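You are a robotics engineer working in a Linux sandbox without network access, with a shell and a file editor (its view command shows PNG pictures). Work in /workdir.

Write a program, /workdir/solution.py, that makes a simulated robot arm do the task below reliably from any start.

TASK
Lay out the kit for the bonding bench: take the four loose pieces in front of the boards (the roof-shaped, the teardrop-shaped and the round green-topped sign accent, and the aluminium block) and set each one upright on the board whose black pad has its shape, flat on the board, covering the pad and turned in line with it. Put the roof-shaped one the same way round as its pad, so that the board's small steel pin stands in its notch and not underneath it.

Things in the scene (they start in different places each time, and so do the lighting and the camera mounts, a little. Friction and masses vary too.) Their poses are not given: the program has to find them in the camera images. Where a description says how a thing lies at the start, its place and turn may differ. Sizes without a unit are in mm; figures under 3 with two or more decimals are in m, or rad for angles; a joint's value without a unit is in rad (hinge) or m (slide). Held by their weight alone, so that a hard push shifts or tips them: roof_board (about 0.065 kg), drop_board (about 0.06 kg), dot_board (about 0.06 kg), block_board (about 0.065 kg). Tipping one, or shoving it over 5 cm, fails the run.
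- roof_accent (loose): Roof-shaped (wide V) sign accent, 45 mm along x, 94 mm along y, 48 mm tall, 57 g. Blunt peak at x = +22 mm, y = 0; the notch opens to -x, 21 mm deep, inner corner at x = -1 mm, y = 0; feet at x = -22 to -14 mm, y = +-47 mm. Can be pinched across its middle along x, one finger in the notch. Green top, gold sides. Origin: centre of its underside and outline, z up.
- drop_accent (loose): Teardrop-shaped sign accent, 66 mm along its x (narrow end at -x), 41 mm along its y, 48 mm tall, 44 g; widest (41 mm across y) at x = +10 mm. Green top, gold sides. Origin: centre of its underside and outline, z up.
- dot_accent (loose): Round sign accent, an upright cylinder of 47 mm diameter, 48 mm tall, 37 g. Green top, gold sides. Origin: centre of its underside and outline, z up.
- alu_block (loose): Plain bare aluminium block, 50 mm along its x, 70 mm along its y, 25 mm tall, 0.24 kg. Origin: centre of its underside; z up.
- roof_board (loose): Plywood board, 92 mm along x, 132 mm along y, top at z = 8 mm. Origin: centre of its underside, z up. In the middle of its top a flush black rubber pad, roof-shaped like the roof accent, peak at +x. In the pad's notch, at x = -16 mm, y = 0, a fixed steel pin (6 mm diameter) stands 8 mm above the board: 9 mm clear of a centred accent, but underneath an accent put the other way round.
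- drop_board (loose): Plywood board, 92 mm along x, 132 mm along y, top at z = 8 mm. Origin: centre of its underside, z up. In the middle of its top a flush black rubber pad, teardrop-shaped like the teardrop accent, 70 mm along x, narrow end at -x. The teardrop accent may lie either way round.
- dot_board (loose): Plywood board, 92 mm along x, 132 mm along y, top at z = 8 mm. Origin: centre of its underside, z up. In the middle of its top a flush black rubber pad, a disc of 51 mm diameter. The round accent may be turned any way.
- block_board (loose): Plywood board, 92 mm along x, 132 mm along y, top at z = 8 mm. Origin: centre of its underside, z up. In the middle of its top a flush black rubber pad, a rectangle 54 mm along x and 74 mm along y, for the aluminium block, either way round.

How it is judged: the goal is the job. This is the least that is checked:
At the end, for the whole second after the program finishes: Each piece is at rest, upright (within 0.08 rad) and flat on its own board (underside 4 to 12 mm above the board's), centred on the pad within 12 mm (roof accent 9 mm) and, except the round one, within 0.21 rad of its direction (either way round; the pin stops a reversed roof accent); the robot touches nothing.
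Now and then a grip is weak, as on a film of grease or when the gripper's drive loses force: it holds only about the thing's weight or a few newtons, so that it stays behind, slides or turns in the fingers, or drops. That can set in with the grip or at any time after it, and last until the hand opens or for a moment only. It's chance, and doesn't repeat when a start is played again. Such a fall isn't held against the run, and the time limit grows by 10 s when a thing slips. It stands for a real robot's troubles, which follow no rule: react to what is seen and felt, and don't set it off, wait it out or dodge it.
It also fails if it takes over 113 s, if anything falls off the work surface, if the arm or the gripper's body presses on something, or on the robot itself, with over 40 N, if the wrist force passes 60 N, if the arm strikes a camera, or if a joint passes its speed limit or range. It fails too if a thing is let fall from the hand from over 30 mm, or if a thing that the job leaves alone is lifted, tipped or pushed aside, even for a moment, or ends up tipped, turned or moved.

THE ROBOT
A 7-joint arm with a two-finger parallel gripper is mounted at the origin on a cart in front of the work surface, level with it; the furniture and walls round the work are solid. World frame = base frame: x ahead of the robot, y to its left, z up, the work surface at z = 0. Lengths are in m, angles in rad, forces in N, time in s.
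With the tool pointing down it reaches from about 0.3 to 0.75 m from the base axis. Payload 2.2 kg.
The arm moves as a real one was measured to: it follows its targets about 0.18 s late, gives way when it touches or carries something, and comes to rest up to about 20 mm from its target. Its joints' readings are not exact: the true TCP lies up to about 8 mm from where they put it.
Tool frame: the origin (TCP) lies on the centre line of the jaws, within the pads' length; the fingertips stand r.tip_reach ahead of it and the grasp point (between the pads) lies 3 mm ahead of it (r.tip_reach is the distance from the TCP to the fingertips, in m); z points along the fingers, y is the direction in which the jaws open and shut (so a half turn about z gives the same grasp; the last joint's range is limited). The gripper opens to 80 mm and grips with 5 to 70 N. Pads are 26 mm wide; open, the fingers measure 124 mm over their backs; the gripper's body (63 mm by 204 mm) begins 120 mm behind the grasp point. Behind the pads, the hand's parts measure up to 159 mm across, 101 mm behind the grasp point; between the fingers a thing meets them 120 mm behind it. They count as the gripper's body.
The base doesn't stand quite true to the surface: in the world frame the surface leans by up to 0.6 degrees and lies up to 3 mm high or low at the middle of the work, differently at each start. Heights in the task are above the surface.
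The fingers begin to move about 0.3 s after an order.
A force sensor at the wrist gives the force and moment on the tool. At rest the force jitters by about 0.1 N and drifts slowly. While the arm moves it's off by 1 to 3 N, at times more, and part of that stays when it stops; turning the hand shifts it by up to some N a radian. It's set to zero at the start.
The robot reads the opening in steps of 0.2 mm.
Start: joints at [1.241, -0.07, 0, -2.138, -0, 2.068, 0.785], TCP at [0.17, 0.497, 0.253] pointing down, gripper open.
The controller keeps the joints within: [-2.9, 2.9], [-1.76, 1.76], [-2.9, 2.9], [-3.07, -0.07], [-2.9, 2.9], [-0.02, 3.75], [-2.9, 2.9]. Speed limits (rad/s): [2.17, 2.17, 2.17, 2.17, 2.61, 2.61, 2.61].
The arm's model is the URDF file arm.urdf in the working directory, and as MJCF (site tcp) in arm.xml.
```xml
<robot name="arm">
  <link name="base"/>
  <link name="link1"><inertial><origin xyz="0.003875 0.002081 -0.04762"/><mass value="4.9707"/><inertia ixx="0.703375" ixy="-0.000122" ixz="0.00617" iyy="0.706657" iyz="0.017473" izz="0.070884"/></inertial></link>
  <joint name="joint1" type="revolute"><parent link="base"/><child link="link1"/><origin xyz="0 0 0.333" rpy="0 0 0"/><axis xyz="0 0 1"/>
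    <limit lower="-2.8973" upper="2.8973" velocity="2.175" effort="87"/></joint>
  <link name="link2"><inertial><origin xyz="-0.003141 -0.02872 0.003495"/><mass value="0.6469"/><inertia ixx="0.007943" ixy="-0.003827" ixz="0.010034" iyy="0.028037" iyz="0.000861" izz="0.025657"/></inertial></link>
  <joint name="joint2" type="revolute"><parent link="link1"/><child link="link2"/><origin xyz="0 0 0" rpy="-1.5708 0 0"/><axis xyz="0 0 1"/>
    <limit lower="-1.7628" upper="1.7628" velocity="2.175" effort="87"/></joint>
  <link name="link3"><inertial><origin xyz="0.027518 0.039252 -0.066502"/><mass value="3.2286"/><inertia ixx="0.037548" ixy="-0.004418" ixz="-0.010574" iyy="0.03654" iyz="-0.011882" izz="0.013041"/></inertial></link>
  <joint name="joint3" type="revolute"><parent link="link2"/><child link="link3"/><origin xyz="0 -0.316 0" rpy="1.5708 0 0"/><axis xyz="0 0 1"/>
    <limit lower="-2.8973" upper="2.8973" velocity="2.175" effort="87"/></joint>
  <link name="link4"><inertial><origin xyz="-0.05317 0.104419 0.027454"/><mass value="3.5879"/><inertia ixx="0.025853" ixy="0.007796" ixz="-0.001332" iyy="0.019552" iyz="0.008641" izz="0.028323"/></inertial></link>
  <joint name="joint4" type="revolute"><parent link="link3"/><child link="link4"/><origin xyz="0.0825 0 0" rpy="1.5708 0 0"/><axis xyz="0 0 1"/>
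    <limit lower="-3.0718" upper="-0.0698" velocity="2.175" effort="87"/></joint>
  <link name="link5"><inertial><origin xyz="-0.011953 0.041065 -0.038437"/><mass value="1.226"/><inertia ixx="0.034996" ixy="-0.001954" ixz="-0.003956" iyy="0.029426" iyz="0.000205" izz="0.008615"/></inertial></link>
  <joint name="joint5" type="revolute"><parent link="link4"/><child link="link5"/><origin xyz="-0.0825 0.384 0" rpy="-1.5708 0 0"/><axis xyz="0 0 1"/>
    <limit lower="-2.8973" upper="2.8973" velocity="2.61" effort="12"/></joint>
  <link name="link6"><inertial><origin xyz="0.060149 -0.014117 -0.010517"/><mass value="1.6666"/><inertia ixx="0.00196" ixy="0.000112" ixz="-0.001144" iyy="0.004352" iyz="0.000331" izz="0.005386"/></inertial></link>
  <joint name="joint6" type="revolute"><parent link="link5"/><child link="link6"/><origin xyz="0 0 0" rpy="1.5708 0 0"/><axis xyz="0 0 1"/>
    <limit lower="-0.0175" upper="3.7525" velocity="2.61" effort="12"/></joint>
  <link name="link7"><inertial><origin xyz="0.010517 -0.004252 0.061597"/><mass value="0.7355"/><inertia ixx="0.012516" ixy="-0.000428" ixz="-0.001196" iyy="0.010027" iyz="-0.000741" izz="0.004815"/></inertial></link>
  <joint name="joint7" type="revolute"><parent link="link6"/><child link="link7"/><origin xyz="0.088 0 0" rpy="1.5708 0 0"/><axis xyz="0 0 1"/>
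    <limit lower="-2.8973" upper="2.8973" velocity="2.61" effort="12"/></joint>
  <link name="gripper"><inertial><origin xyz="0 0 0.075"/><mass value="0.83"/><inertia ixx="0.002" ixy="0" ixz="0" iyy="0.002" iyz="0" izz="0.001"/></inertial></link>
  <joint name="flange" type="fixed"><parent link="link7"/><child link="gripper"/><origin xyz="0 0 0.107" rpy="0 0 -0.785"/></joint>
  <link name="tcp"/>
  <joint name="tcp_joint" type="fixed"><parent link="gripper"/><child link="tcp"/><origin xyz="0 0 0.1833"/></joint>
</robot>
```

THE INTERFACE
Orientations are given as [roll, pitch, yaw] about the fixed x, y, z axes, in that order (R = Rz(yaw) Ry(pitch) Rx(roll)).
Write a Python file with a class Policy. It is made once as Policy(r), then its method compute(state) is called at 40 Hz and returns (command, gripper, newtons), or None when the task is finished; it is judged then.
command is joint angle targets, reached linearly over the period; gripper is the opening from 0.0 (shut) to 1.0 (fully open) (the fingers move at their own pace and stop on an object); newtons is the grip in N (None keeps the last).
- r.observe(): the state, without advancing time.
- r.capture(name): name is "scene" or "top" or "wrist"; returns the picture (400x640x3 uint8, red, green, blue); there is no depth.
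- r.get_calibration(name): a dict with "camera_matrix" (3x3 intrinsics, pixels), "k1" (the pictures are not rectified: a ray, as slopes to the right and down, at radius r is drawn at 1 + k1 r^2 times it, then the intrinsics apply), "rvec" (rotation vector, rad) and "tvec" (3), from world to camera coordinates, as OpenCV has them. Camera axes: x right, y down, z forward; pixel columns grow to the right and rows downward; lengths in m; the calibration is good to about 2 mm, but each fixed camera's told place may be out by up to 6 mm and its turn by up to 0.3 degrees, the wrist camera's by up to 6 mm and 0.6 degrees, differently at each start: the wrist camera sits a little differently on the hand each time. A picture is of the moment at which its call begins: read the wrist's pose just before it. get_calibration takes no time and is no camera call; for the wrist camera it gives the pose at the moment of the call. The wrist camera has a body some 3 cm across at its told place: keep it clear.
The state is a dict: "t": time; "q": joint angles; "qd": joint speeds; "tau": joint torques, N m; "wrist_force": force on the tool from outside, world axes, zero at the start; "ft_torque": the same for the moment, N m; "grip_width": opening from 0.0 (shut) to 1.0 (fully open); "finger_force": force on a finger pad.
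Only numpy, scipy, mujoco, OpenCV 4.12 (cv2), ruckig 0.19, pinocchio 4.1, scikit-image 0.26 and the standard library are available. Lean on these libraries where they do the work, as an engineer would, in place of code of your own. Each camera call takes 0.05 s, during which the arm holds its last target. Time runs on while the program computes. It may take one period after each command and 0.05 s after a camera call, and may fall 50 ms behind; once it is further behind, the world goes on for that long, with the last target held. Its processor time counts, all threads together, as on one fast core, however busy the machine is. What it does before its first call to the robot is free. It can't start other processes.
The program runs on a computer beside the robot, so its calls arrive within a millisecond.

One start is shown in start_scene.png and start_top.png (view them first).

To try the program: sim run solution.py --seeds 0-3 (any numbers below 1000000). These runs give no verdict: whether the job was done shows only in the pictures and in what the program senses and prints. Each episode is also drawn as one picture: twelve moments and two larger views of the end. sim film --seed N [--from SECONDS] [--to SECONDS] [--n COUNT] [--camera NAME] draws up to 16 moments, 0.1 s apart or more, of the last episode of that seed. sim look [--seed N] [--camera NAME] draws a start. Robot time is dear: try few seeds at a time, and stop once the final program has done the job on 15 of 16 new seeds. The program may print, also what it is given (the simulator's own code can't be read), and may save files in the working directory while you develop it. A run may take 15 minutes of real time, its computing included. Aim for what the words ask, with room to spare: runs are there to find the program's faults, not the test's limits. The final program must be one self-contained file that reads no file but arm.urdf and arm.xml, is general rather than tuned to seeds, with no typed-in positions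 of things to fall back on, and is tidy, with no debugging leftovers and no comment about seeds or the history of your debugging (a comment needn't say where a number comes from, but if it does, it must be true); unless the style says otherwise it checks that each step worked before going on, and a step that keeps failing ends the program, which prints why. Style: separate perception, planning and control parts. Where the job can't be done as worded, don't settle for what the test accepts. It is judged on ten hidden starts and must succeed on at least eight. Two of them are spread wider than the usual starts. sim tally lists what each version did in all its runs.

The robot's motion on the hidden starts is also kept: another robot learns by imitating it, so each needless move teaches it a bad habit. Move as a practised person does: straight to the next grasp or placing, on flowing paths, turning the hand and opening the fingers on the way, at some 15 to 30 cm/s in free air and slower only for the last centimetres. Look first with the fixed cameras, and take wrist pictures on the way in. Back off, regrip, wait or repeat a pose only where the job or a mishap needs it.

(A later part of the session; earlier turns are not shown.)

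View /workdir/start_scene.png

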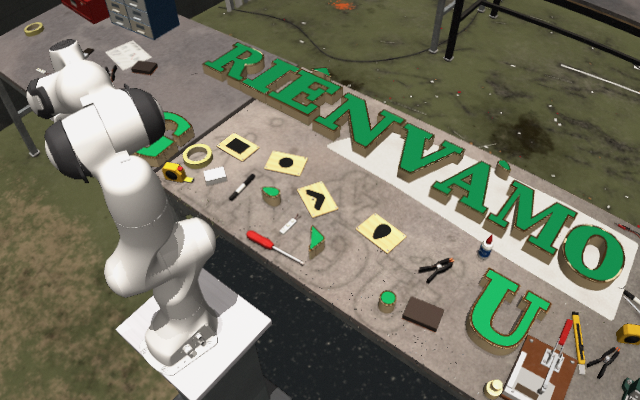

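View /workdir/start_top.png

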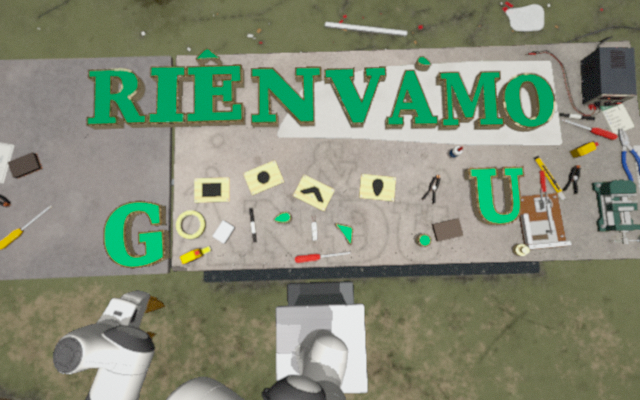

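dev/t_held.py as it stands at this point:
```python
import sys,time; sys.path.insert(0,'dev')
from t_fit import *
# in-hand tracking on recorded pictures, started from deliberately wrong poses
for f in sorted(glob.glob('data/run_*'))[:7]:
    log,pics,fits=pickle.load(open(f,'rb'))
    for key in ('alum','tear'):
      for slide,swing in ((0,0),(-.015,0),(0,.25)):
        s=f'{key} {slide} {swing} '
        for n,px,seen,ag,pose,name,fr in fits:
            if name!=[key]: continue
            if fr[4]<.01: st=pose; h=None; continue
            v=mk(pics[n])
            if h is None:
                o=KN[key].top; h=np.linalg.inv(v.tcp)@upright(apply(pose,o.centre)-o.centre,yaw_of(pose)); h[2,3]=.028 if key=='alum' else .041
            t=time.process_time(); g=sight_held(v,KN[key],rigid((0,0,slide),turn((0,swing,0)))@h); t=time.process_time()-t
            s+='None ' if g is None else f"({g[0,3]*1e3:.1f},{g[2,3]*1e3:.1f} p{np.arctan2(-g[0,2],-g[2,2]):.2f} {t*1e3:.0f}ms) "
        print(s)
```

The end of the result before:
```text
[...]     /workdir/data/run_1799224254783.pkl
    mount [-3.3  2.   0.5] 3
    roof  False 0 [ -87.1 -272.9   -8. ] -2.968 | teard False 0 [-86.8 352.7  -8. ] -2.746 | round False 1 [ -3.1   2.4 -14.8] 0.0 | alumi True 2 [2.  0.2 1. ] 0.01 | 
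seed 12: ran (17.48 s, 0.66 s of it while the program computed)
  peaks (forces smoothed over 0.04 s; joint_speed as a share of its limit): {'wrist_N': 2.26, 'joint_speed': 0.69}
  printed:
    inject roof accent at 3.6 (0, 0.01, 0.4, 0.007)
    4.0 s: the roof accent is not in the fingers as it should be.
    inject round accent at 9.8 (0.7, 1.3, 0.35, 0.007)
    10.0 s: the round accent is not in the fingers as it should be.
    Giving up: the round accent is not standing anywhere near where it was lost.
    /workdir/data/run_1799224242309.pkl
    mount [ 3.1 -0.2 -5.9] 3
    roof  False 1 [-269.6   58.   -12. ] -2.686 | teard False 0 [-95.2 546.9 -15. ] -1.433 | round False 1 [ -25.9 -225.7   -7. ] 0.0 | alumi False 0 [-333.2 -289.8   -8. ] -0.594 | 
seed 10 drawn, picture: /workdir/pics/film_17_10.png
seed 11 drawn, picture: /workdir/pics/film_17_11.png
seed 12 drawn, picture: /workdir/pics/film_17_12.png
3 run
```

```bash
cd /workdir; python3 dev/show.py data/run_1799224259294.pkl 3 21 | cut -c1-260; cp pics/w.png pics/w1.png; cp pics/p.png pics/p1.png; python3 dev/show.py data/run_1799224254783.pkl 14 30| cut -c1-260;  cp pics/w.png pics/w2.png; python3 dev/show.py data/run_1799224242309.pkl 3 30| cut -c1-260; python3 -c "
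import cv2,numpy as np
cv2.imwrite('pics/w.png',np.vstack([cv2.imread('pics/w2.png'),cv2.imread('pics/w.png')]))"
```

View /workdir/pics/w1.png

View /workdir/pics/w.png

```text
3.6 alum s0.60 a1.00 [ 0.7 -0.2 29. ] y-0.042 HELD p0.000 | Balum s0.46 a0.89 [587.2 325.1  -1.3] y0.413 | 
4.0 alum s0.60 a1.00 [ 0.7 -0.3 29.1] y-0.045 HELD p0.000 | Balum s0.52 a0.87 [587.7 324.8  -1. ] y0.413 | 
4.2 alum s0.70 a0.12 [ 1.4  1.5 29.2] y-0.079 HELD p0.000 | alum s0.74 a0.22 [ 9.8  1.7 35.7] y-0.057 HELD p0.004 | alum s0.70 a0.23 [ 8.7  2.3 32. ] y-0.051 HELD p-0.024 | alum s0.71 a0.46 [ 4.2  0.9 38.9] y-0.034 HELD p-0.122 | alum s0.71 a0.46 [ 7.2  2.  34
6.4 alum s1.00 a1.00 [524.7 175.2   0. ] y-0.057 | alum s1.00 a0.93 [524.9 175.    0.6] y-0.056 | alum s1.00 a0.90 [525.1 177.1   7.2] y-0.055 | alum s1.00 a0.91 [524.9 174.6   1. ] y-0.054 | 
8.2 alum s0.61 a1.00 [ 1.8 -0.2 29.1] y-0.053 HELD p-0.000 | Balum s0.46 a0.82 [587.1 325.1  -0.8] y0.413 | 
8.6 alum s0.61 a1.00 [ 1.8 -0.2 29.2] y-0.052 HELD p-0.000 | Balum s0.52 a0.88 [587.6 324.7  -0.4] y0.410 | 
8.9 alum s0.61 a1.00 [ 1.8 -0.2 29.2] y-0.045 HELD p-0.000 | Balum s0.61 a0.93 [588.2 324.6  -1. ] y0.409 | 
9.6 alum s0.61 a1.00 [ 2. -0. 29.] y0.385 HELD p-0.000 | Balum s0.40 a1.00 [586.2 325.   -1.6] y0.405 | 
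10.9 alum s1.00 a1.00 [587.3 325.2   7.1] y0.400 | Balum s0.49 a0.96 [585.8 325.5  -1.5] y0.408 | 
11.6 tear s1.00 a1.00 [388.2 396.2  -5.2] y-2.823 | 
12.4 tear s1.00 a1.00 [390.5 396.6  -3.3] y-2.829 | 
13.5 tear s0.69 a0.98 [-5.1 -0.4 37. ] y-2.821 HELD p0.002 | 
13.8 tear s0.69 a1.00 [-4.7 -0.4 36.3] y-2.820 HELD p0.002 | 
14.7 tear s0.69 a1.00 [-4.7 -0.4 36.1] y-3.126 HELD p0.002 | 
15.1 tear s0.74 a1.00 [-4.7 -0.4 36.1] y2.564 HELD p0.002 | 
15.3 tear s0.85 a0.00 [-4.7 -0.4 36.1] y2.253 HELD p0.002 | tear s0.85 a0.00 [-4.7 -0.4 36.1] y2.253 HELD p0.002 | tear s0.88 a0.00 [-4.7 -0.4 48.1] y2.253 HELD p0.002 | tear s1.00 a0.01 [-2.7 -0.6 60. ] y2.256 HELD p0.002 | tear s0.86 a0.00 [ 7.9 -0.4 39.5] y
17.1 alum s1.00 a0.93 [587.1 322.4  10.7] y0.409 | Balum s0.45 a0.97 [589.  323.1  -0.8] y0.410 | tear s1.00 a0.00 [534.9 286.4  -1.5] y-1.571 | tear s1.00 a0.00 [534.9 286.4  -1.5] y-1.571 | tear s1.00 a0.00 [552.4 393.9  13.5] y0.785 | tear s1.00 a0.00 [552.
18.5 tear s0.85 a0.00 [492.5 231.    2.9] y-2.659 | 
19.4 tear s1.00 a0.20 [475.4 226.1   2.9] y-2.673 | 
20.5 tear s1.00 a0.27 [496.5 226.3  -0.7] y-0.359 | tear s1.00 a0.26 [500.6 225.7   0.2] y-0.397 | tear s1.00 a0.28 [492.4 223.8  14.3] y-0.379 | tear s1.00 a0.26 [492.4 223.3  15. ] y-0.326 | 
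14.6 roun s0.69 a1.00 [-2.9  0.  41.8] y-0.461 HELD p0.000 | Broun s0.79 a0.52 [ 699.8 -109.4   -0.9] y3.130 | 
14.7 roun s0.69 a1.00 [-2.9  0.  41.8] y-0.462 HELD p0.000 | Broun s0.85 a0.57 [ 699.8 -109.8    0.9] y3.135 | 
15.2 roun s0.75 a0.00 [-2.9  0.  41.8] y-0.463 HELD p0.000 | roun s0.75 a0.00 [-2.9  0.  41.8] y-0.463 HELD p0.000 | roun s0.82 a0.00 [-2.9  0.  53.8] y-0.463 HELD p0.000 | roun s1.00 a0.00 [-2.9  0.  65.8] y-0.463 HELD p0.000 | roun s0.80 a0.00 [11.6  0.  44.
17.1 roun s1.00 a0.00 [ 700.2 -116.6   -6.8] y0.000 | roun s1.00 a0.00 [ 700.2 -116.6   -6.8] y0.000 | roun s1.00 a0.00 [ 697.7 -119.1    8.2] y0.000 | roun s1.00 a0.00 [ 697.7 -119.1    8.2] y0.000 | 
18.7 roun s1.00 a0.00 [ 705.2 -111.6   -6.8] y0.000 | roun s1.00 a0.00 [ 705.2 -111.6   -6.8] y0.000 | roun s1.00 a0.00 [ 707.7 -114.1    8.2] y0.000 | roun s1.00 a0.00 [ 707.7 -114.1    8.2] y0.000 | 
20.8 roun s1.00 a0.00 [ 695.2 -114.1   -6.8] y0.000 | roun s1.00 a0.00 [ 695.2 -114.1   -6.8] y0.000 | roun s1.00 a0.00 [ 692.7 -116.6    8.2] y0.000 | roun s1.00 a0.00 [ 692.7 -116.6    8.2] y0.000 | 
21.1 
3.4 roof s0.53 a1.00 [-1.4  6.1 41.2] y2.683 HELD p0.000 | 
3.7 roof s0.53 a1.00 [-1.5  6.1 41.6] y2.681 HELD p0.000 | Broof s0.18 a0.65 [652.1 171.1   1. ] y-0.337 | Broof s0.26 a0.76 [644.7 173.1   0.3] y-0.341 | 
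4.0 roof s0.62 a0.03 [-0.8  7.  41.7] y2.671 HELD p0.000 | roof s0.70 a0.23 [ 8.8  2.2 36.7] y2.428 HELD p-0.097 | roof s0.74 a0.21 [ 8.9  1.5 46.6] y2.431 HELD p-0.040 | roof s0.74 a0.11 [-1.6  1.1 56.5] y2.560 HELD p-0.102 | roof s0.70 a0.04 [ 5.4  9.4 46.8]
5.9 tear s1.00 a1.00 [538.3 209.   -1.6] y1.046 | roof s1.00 a1.00 [375.2 231.1  -3.7] y2.345 | roof s1.00 a1.00 [376.2 229.6  -7. ] y2.346 | roof s1.00 a0.57 [377.7 232.9   8.9] y2.346 | roof s1.00 a1.00 [378.9 230.1  -4. ] y2.345 | 
7.1 roun s0.79 a1.00 [550.6 -63.5   0.3] y-0.101 | 
7.5 roun s1.00 a1.00 [551.7 -62.7  -1.2] y-0.087 | 
8.6 roun s0.66 a1.00 [ 2.8 -0.5 40. ] y-0.088 HELD p-0.001 | 
8.9 roun s0.67 a1.00 [ 2.8 -0.5 40. ] y-0.089 HELD p-0.001 | 
9.7 roun s0.67 a1.00 [ 2.8 -0.4 40.1] y0.176 HELD p-0.001 | Broun s0.40 a0.84 [589.8 362.7  -1.8] y-3.110 | 
10.0 roun s0.85 a0.04 [ 2.9 -0.4 40.1] y0.347 HELD p-0.001 | roun s0.85 a0.04 [ 3.3 -0.4 40.1] y0.347 HELD p-0.001 | roun s1.00 a0.03 [-6.3  1.1 54.4] y0.367 HELD p-0.029 | roun s1.00 a0.21 [ 0.9  0.1 91.3] y0.351 HELD p0.031 | roun s0.87 a0.04 [19.1  0.5 41.4
12.1 tear s1.00 a1.00 [541.8 211.4  -5.2] y1.041 | roun s0.93 a0.00 [683.7  24.3  -0.7] y0.000 | roun s0.93 a0.00 [683.7  24.3  -0.7] y0.000 | roun s0.82 a0.00 [671.2  31.8  14.3] y0.000 | roun s0.82 a0.00 [671.2  31.8  14.3] y0.000 | 
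13.5 tear s0.26 a1.00 [542.1 213.3  -5.2] y1.025 | roun s1.00 a0.00 [683.7  19.3  -0.7] y0.000 | roun s1.00 a0.00 [683.7  19.3  -0.7] y0.000 | roun s1.00 a0.00 [621.2 181.8  14.3] y0.000 | roun s1.00 a0.00 [621.2 181.8  14.3] y0.000 | 
15.8 tear s1.00 a1.00 [539.7 209.9  -7. ] y1.043 | roun s0.80 a0.00 [633.7 149.3  -0.7] y0.000 | roun s0.80 a0.00 [633.7 149.3  -0.7] y0.000 | roun s0.79 a0.00 [628.7 149.3  14.3] y0.000 | roun s0.79 a0.00 [628.7 149.3  14.3] y0.000 | 
16.1
```

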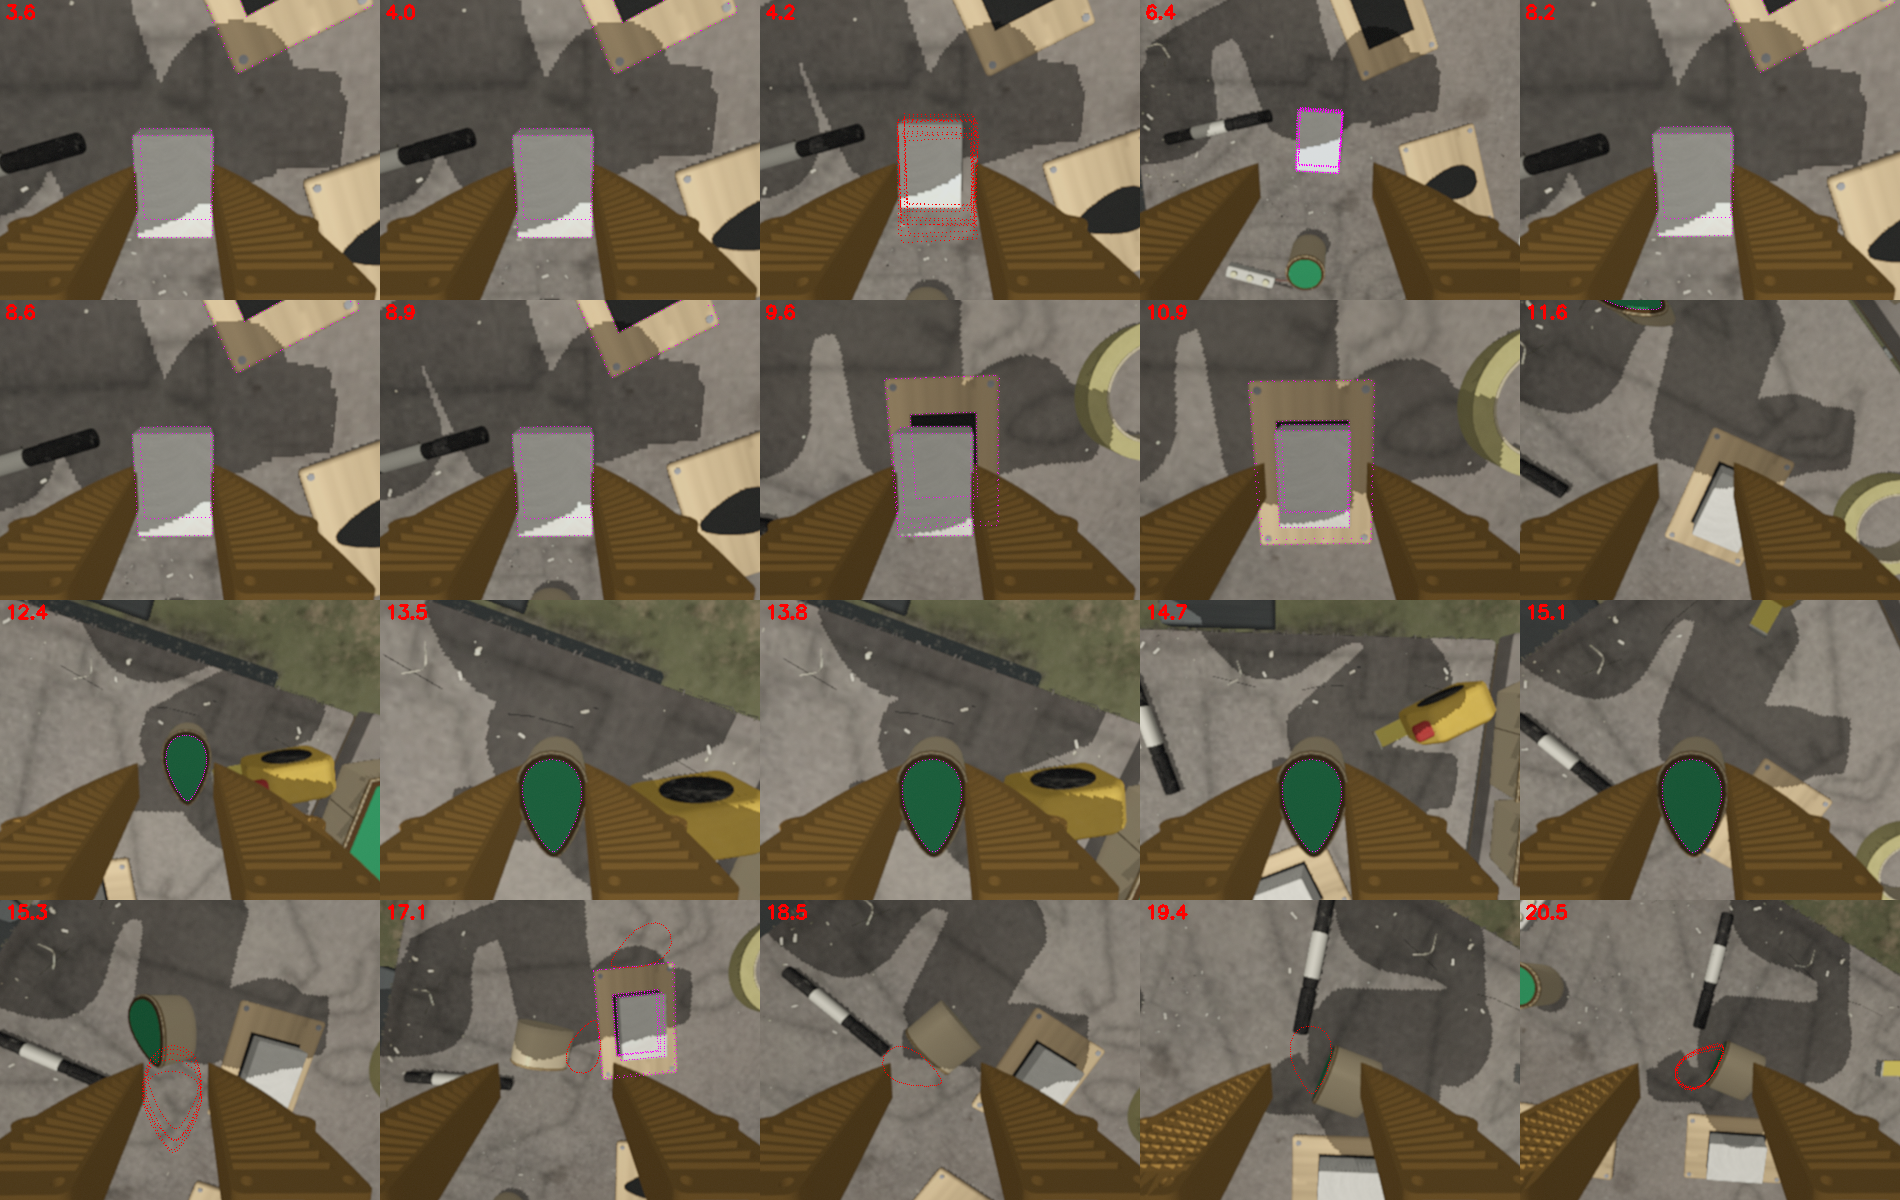

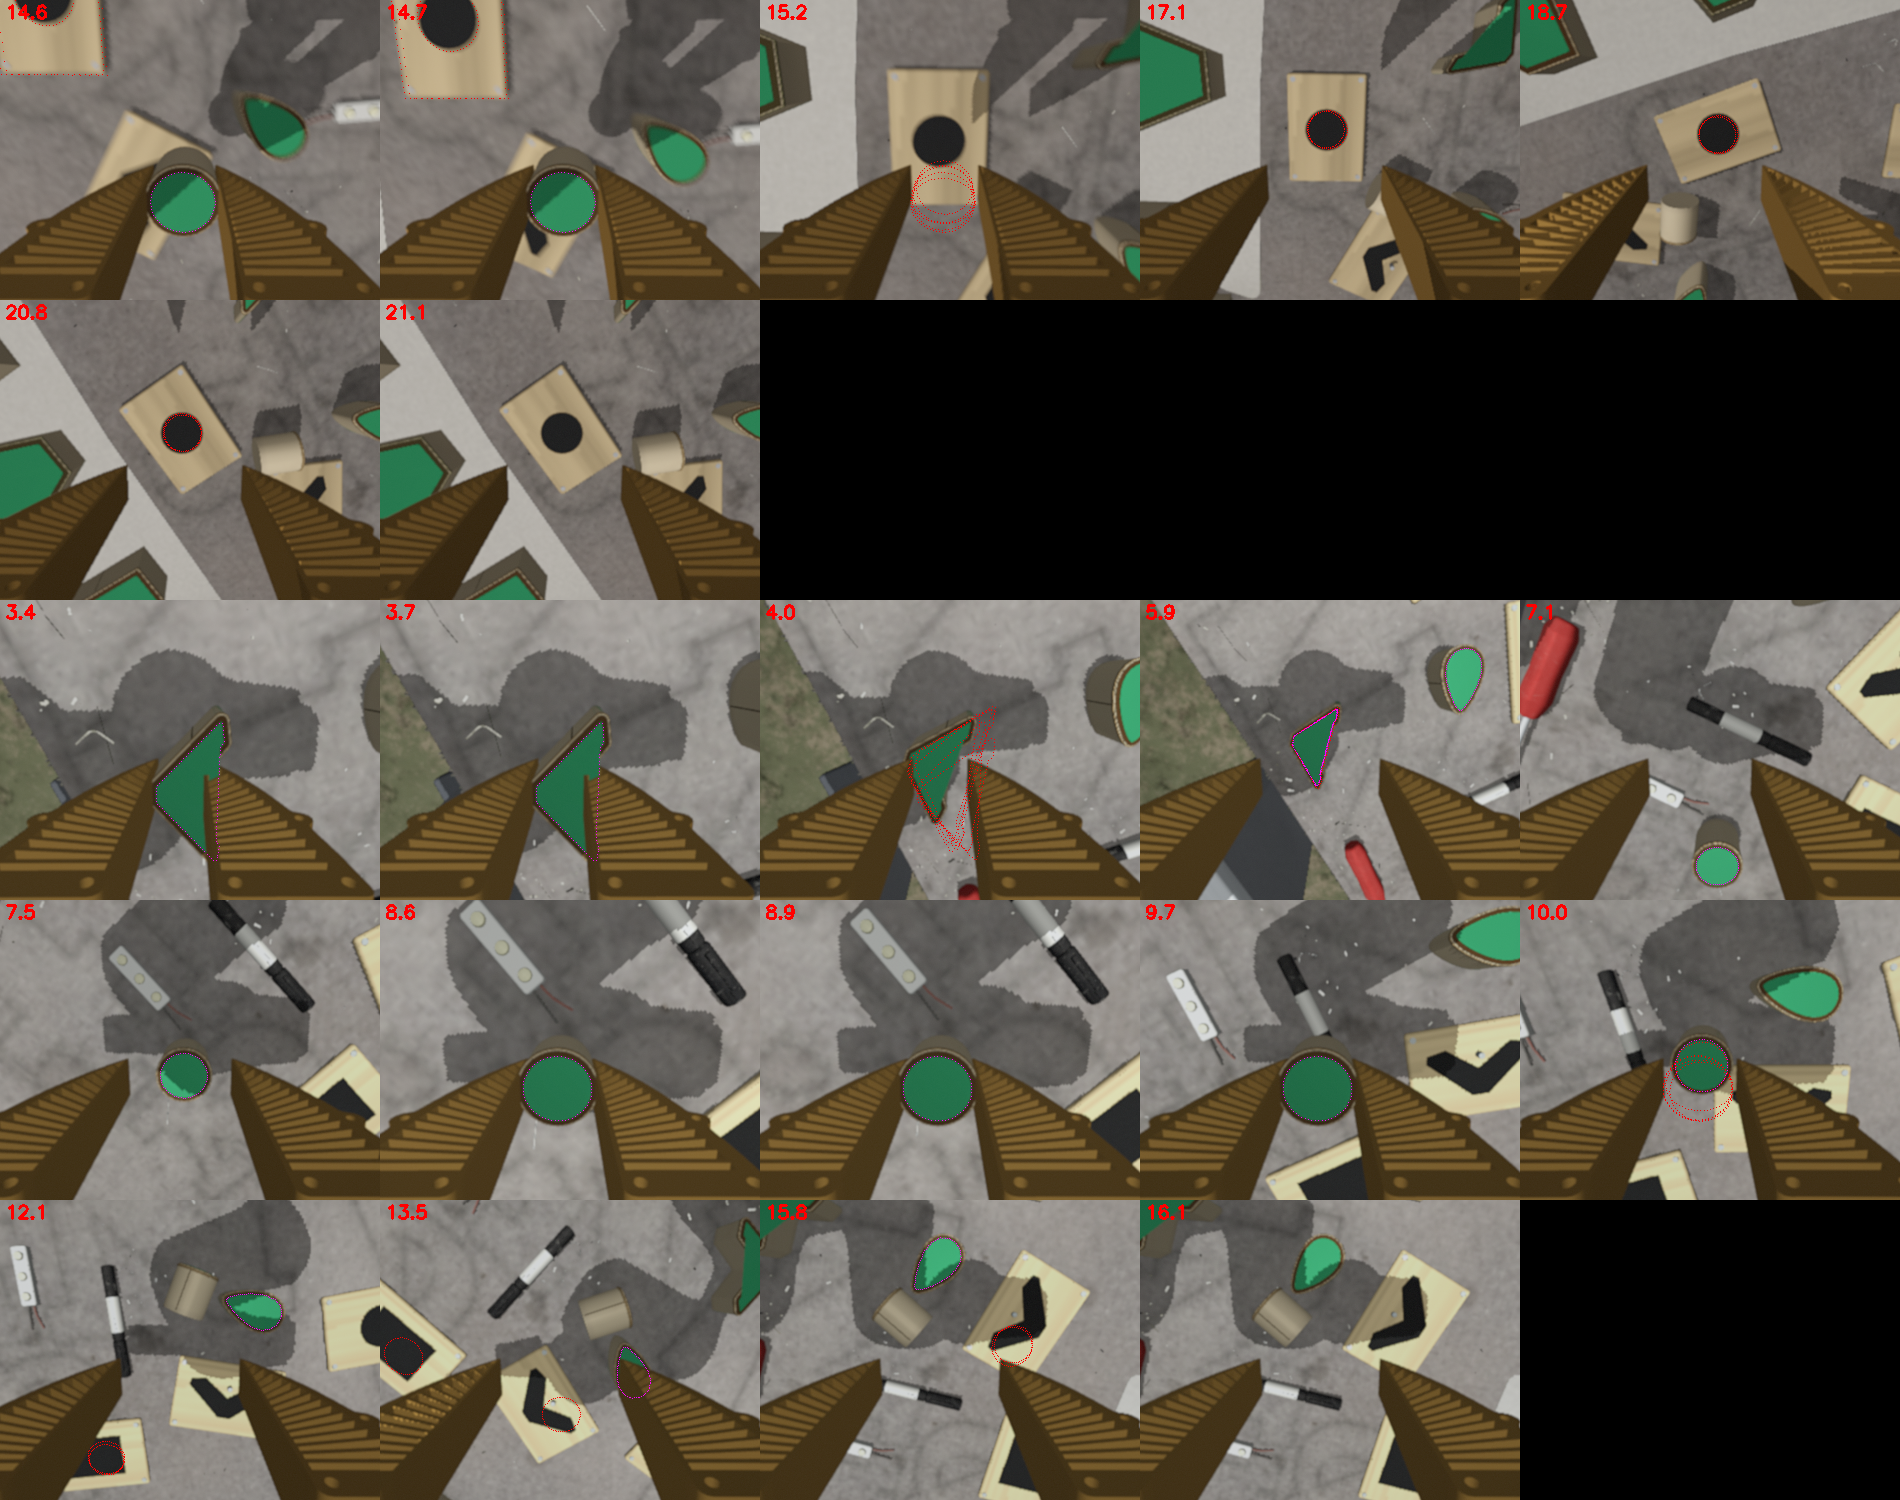

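```bash
cd /workdir; cat > dev/k.py <<'E'
import pickle,glob
exec(open('parts/10_head.py').read())
for name,P in (('drop',DROP),('roof',ROOF)):
    M=cv2.moments(np.float32(P*1e3)); c=np.array([M['m10'],M['m01']])/M['m00']; print(name,c)
    Q=P*1e3
    for d in (np.radians([42]) if name=='roof' else np.radians(np.arange(90,116,4))):
        n=np.array([np.cos(d),np.sin(d)]); u=np.array([-n[1],n[0]]); h=(Q@n).max()-Q@n; x=Q@u
        print(np.degrees(d),'com h',((Q-c)@n).max().round(2),'extent',x.min().round(1),x.max().round(1),'at h',h[x.argmin()].round(1),h[x.argmax()].round(1),'centre',(u*(x.min()+x.max())/2+n*((Q@n).max()-29.5)).round(1))
        if name=='roof': print(np.c_[x,h].round(1)); print(u*-23+n*((Q@n).max()-52))
for f in sorted(glob.glob('data/run_*'))+sorted(glob.glob('data/old/run_*')):
    log,_,_=pickle.load(open(f,'rb')); ff=np.array([l['finger_force'] for l in log]); h=np.array([l['hold'] for l in log]); t=np.array([l['t'] for l in log])
    print(f,np.unique(ff[(ff<1)].round(2))[:8],[(round(a,2),round(b,1)) for a,b in zip(t[h&(ff<15)],ff[h&(ff<15)].tolist())][:6].__repr__().replace('np.float64',''))
E
python3 dev/k.py
```

```text
drop [ 3.40268559e+00 -2.32663314e-16]
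90.0 com h 20.5 extent -33.0 33.0 at h 20.5 20.5 centre [-0. -9.]
94.0 com h 19.85 extent -32.9 32.9 at h 21.9 17.3 centre [ 0.7 -9.9]
98.0 com h 19.55 extent -32.7 32.7 at h 23.7 14.5 centre [  1.5 -10.3]
102.0 com h 19.31 extent -32.6 32.3 at h 17.0 11.7 centre [  2.4 -10.6]
106.0 com h 18.97 extent -32.7 31.7 at h 18.7 8.9 centre [  3.6 -10.9]
110.0 com h 19.47 extent -32.5 31.0 at h 21.3 7.0 centre [  4.5 -10.3]
114.00000000000001 com h 19.88 extent -32.3 30.4 at h 23.7 9.1 centre [ 5.3 -9.7]
roof [-2.04811963  0.        ]
42.0 com h 22.59 extent -25.6 48.3 at h 62.9 4.5 centre [-13.9   2.8]
[[-10.2   0. ]
 [ 44.3   0. ]
 [ 48.3   4.5]
 [ 38.1  17. ]
 [  0.7  21.8]
 [ -8.   58.5]
 [-21.5  67.4]
 [-25.6  62.9]
 [-19.9   8.7]]
[ -7.59538561 -37.7884687 ]
data/run_1799224159289.pkl [0.   0.01 0.03 0.19 0.95] []
data/run_1799224159987.pkl [0.   0.23 0.61 0.65 0.69 0.78] []
data/run_1799224161131.pkl [0.   0.02 0.06 0.17 0.31 0.4  0.6  0.71] []
data/run_1799224167684.pkl [0.   0.01 0.03 0.09 0.21 0.4  0.54 0.69] []
data/run_1799224242309.pkl [0.   0.05 0.2  0.51] [((3.78), 0.0), ((3.81), 0.0), ((3.83), 0.0), ((3.86), 0.0), ((3.88), 0.0), ((3.91), 0.0)]
data/run_1799224254783.pkl [0.   0.57 0.71] [((3.85), 14.1), ((3.92), 0.0), ((3.95), 0.0), ((3.98), 0.0), ((4.0), 0.0), ((4.03), 0.0)]
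data/run_1799224259294.pkl [0.   0.23 0.31 0.95] [((4.09), 0.0), ((4.12), 0.0), ((4.14), 0.0), ((4.17), 0.0), ((4.19), 0.0), ((4.22), 0.0)]
data/old/run_1799223614917.pkl [0.   0.23 0.44 0.82] []
data/old/run_1799223696908.pkl [0.   0.01 0.09 0.49 0.71 0.79 0.98] []
data/old/run_1799223709553.pkl [0.   0.02 0.06 0.42] [((3.38), 10.3), ((3.41), 5.7), ((3.43), 4.6), ((3.46), 4.3), ((3.48), 4.2)]
data/old/run_1799223711742.pkl [0.   0.01 0.04 0.1  0.19 0.28 0.45 0.62] []
data/old/run_1799223714092.pkl [0.   0.01 0.02 0.04 0.22 0.3  0.45 0.47] []
data/old/run_1799223743492.pkl [0.   0.02 0.08 0.22 0.48 0.59 0.72 1.  ] []
data/old/run_1799223763920.pkl [0.   0.01 0.06 0.41 0.69 0.82 0.86 0.88] []
```

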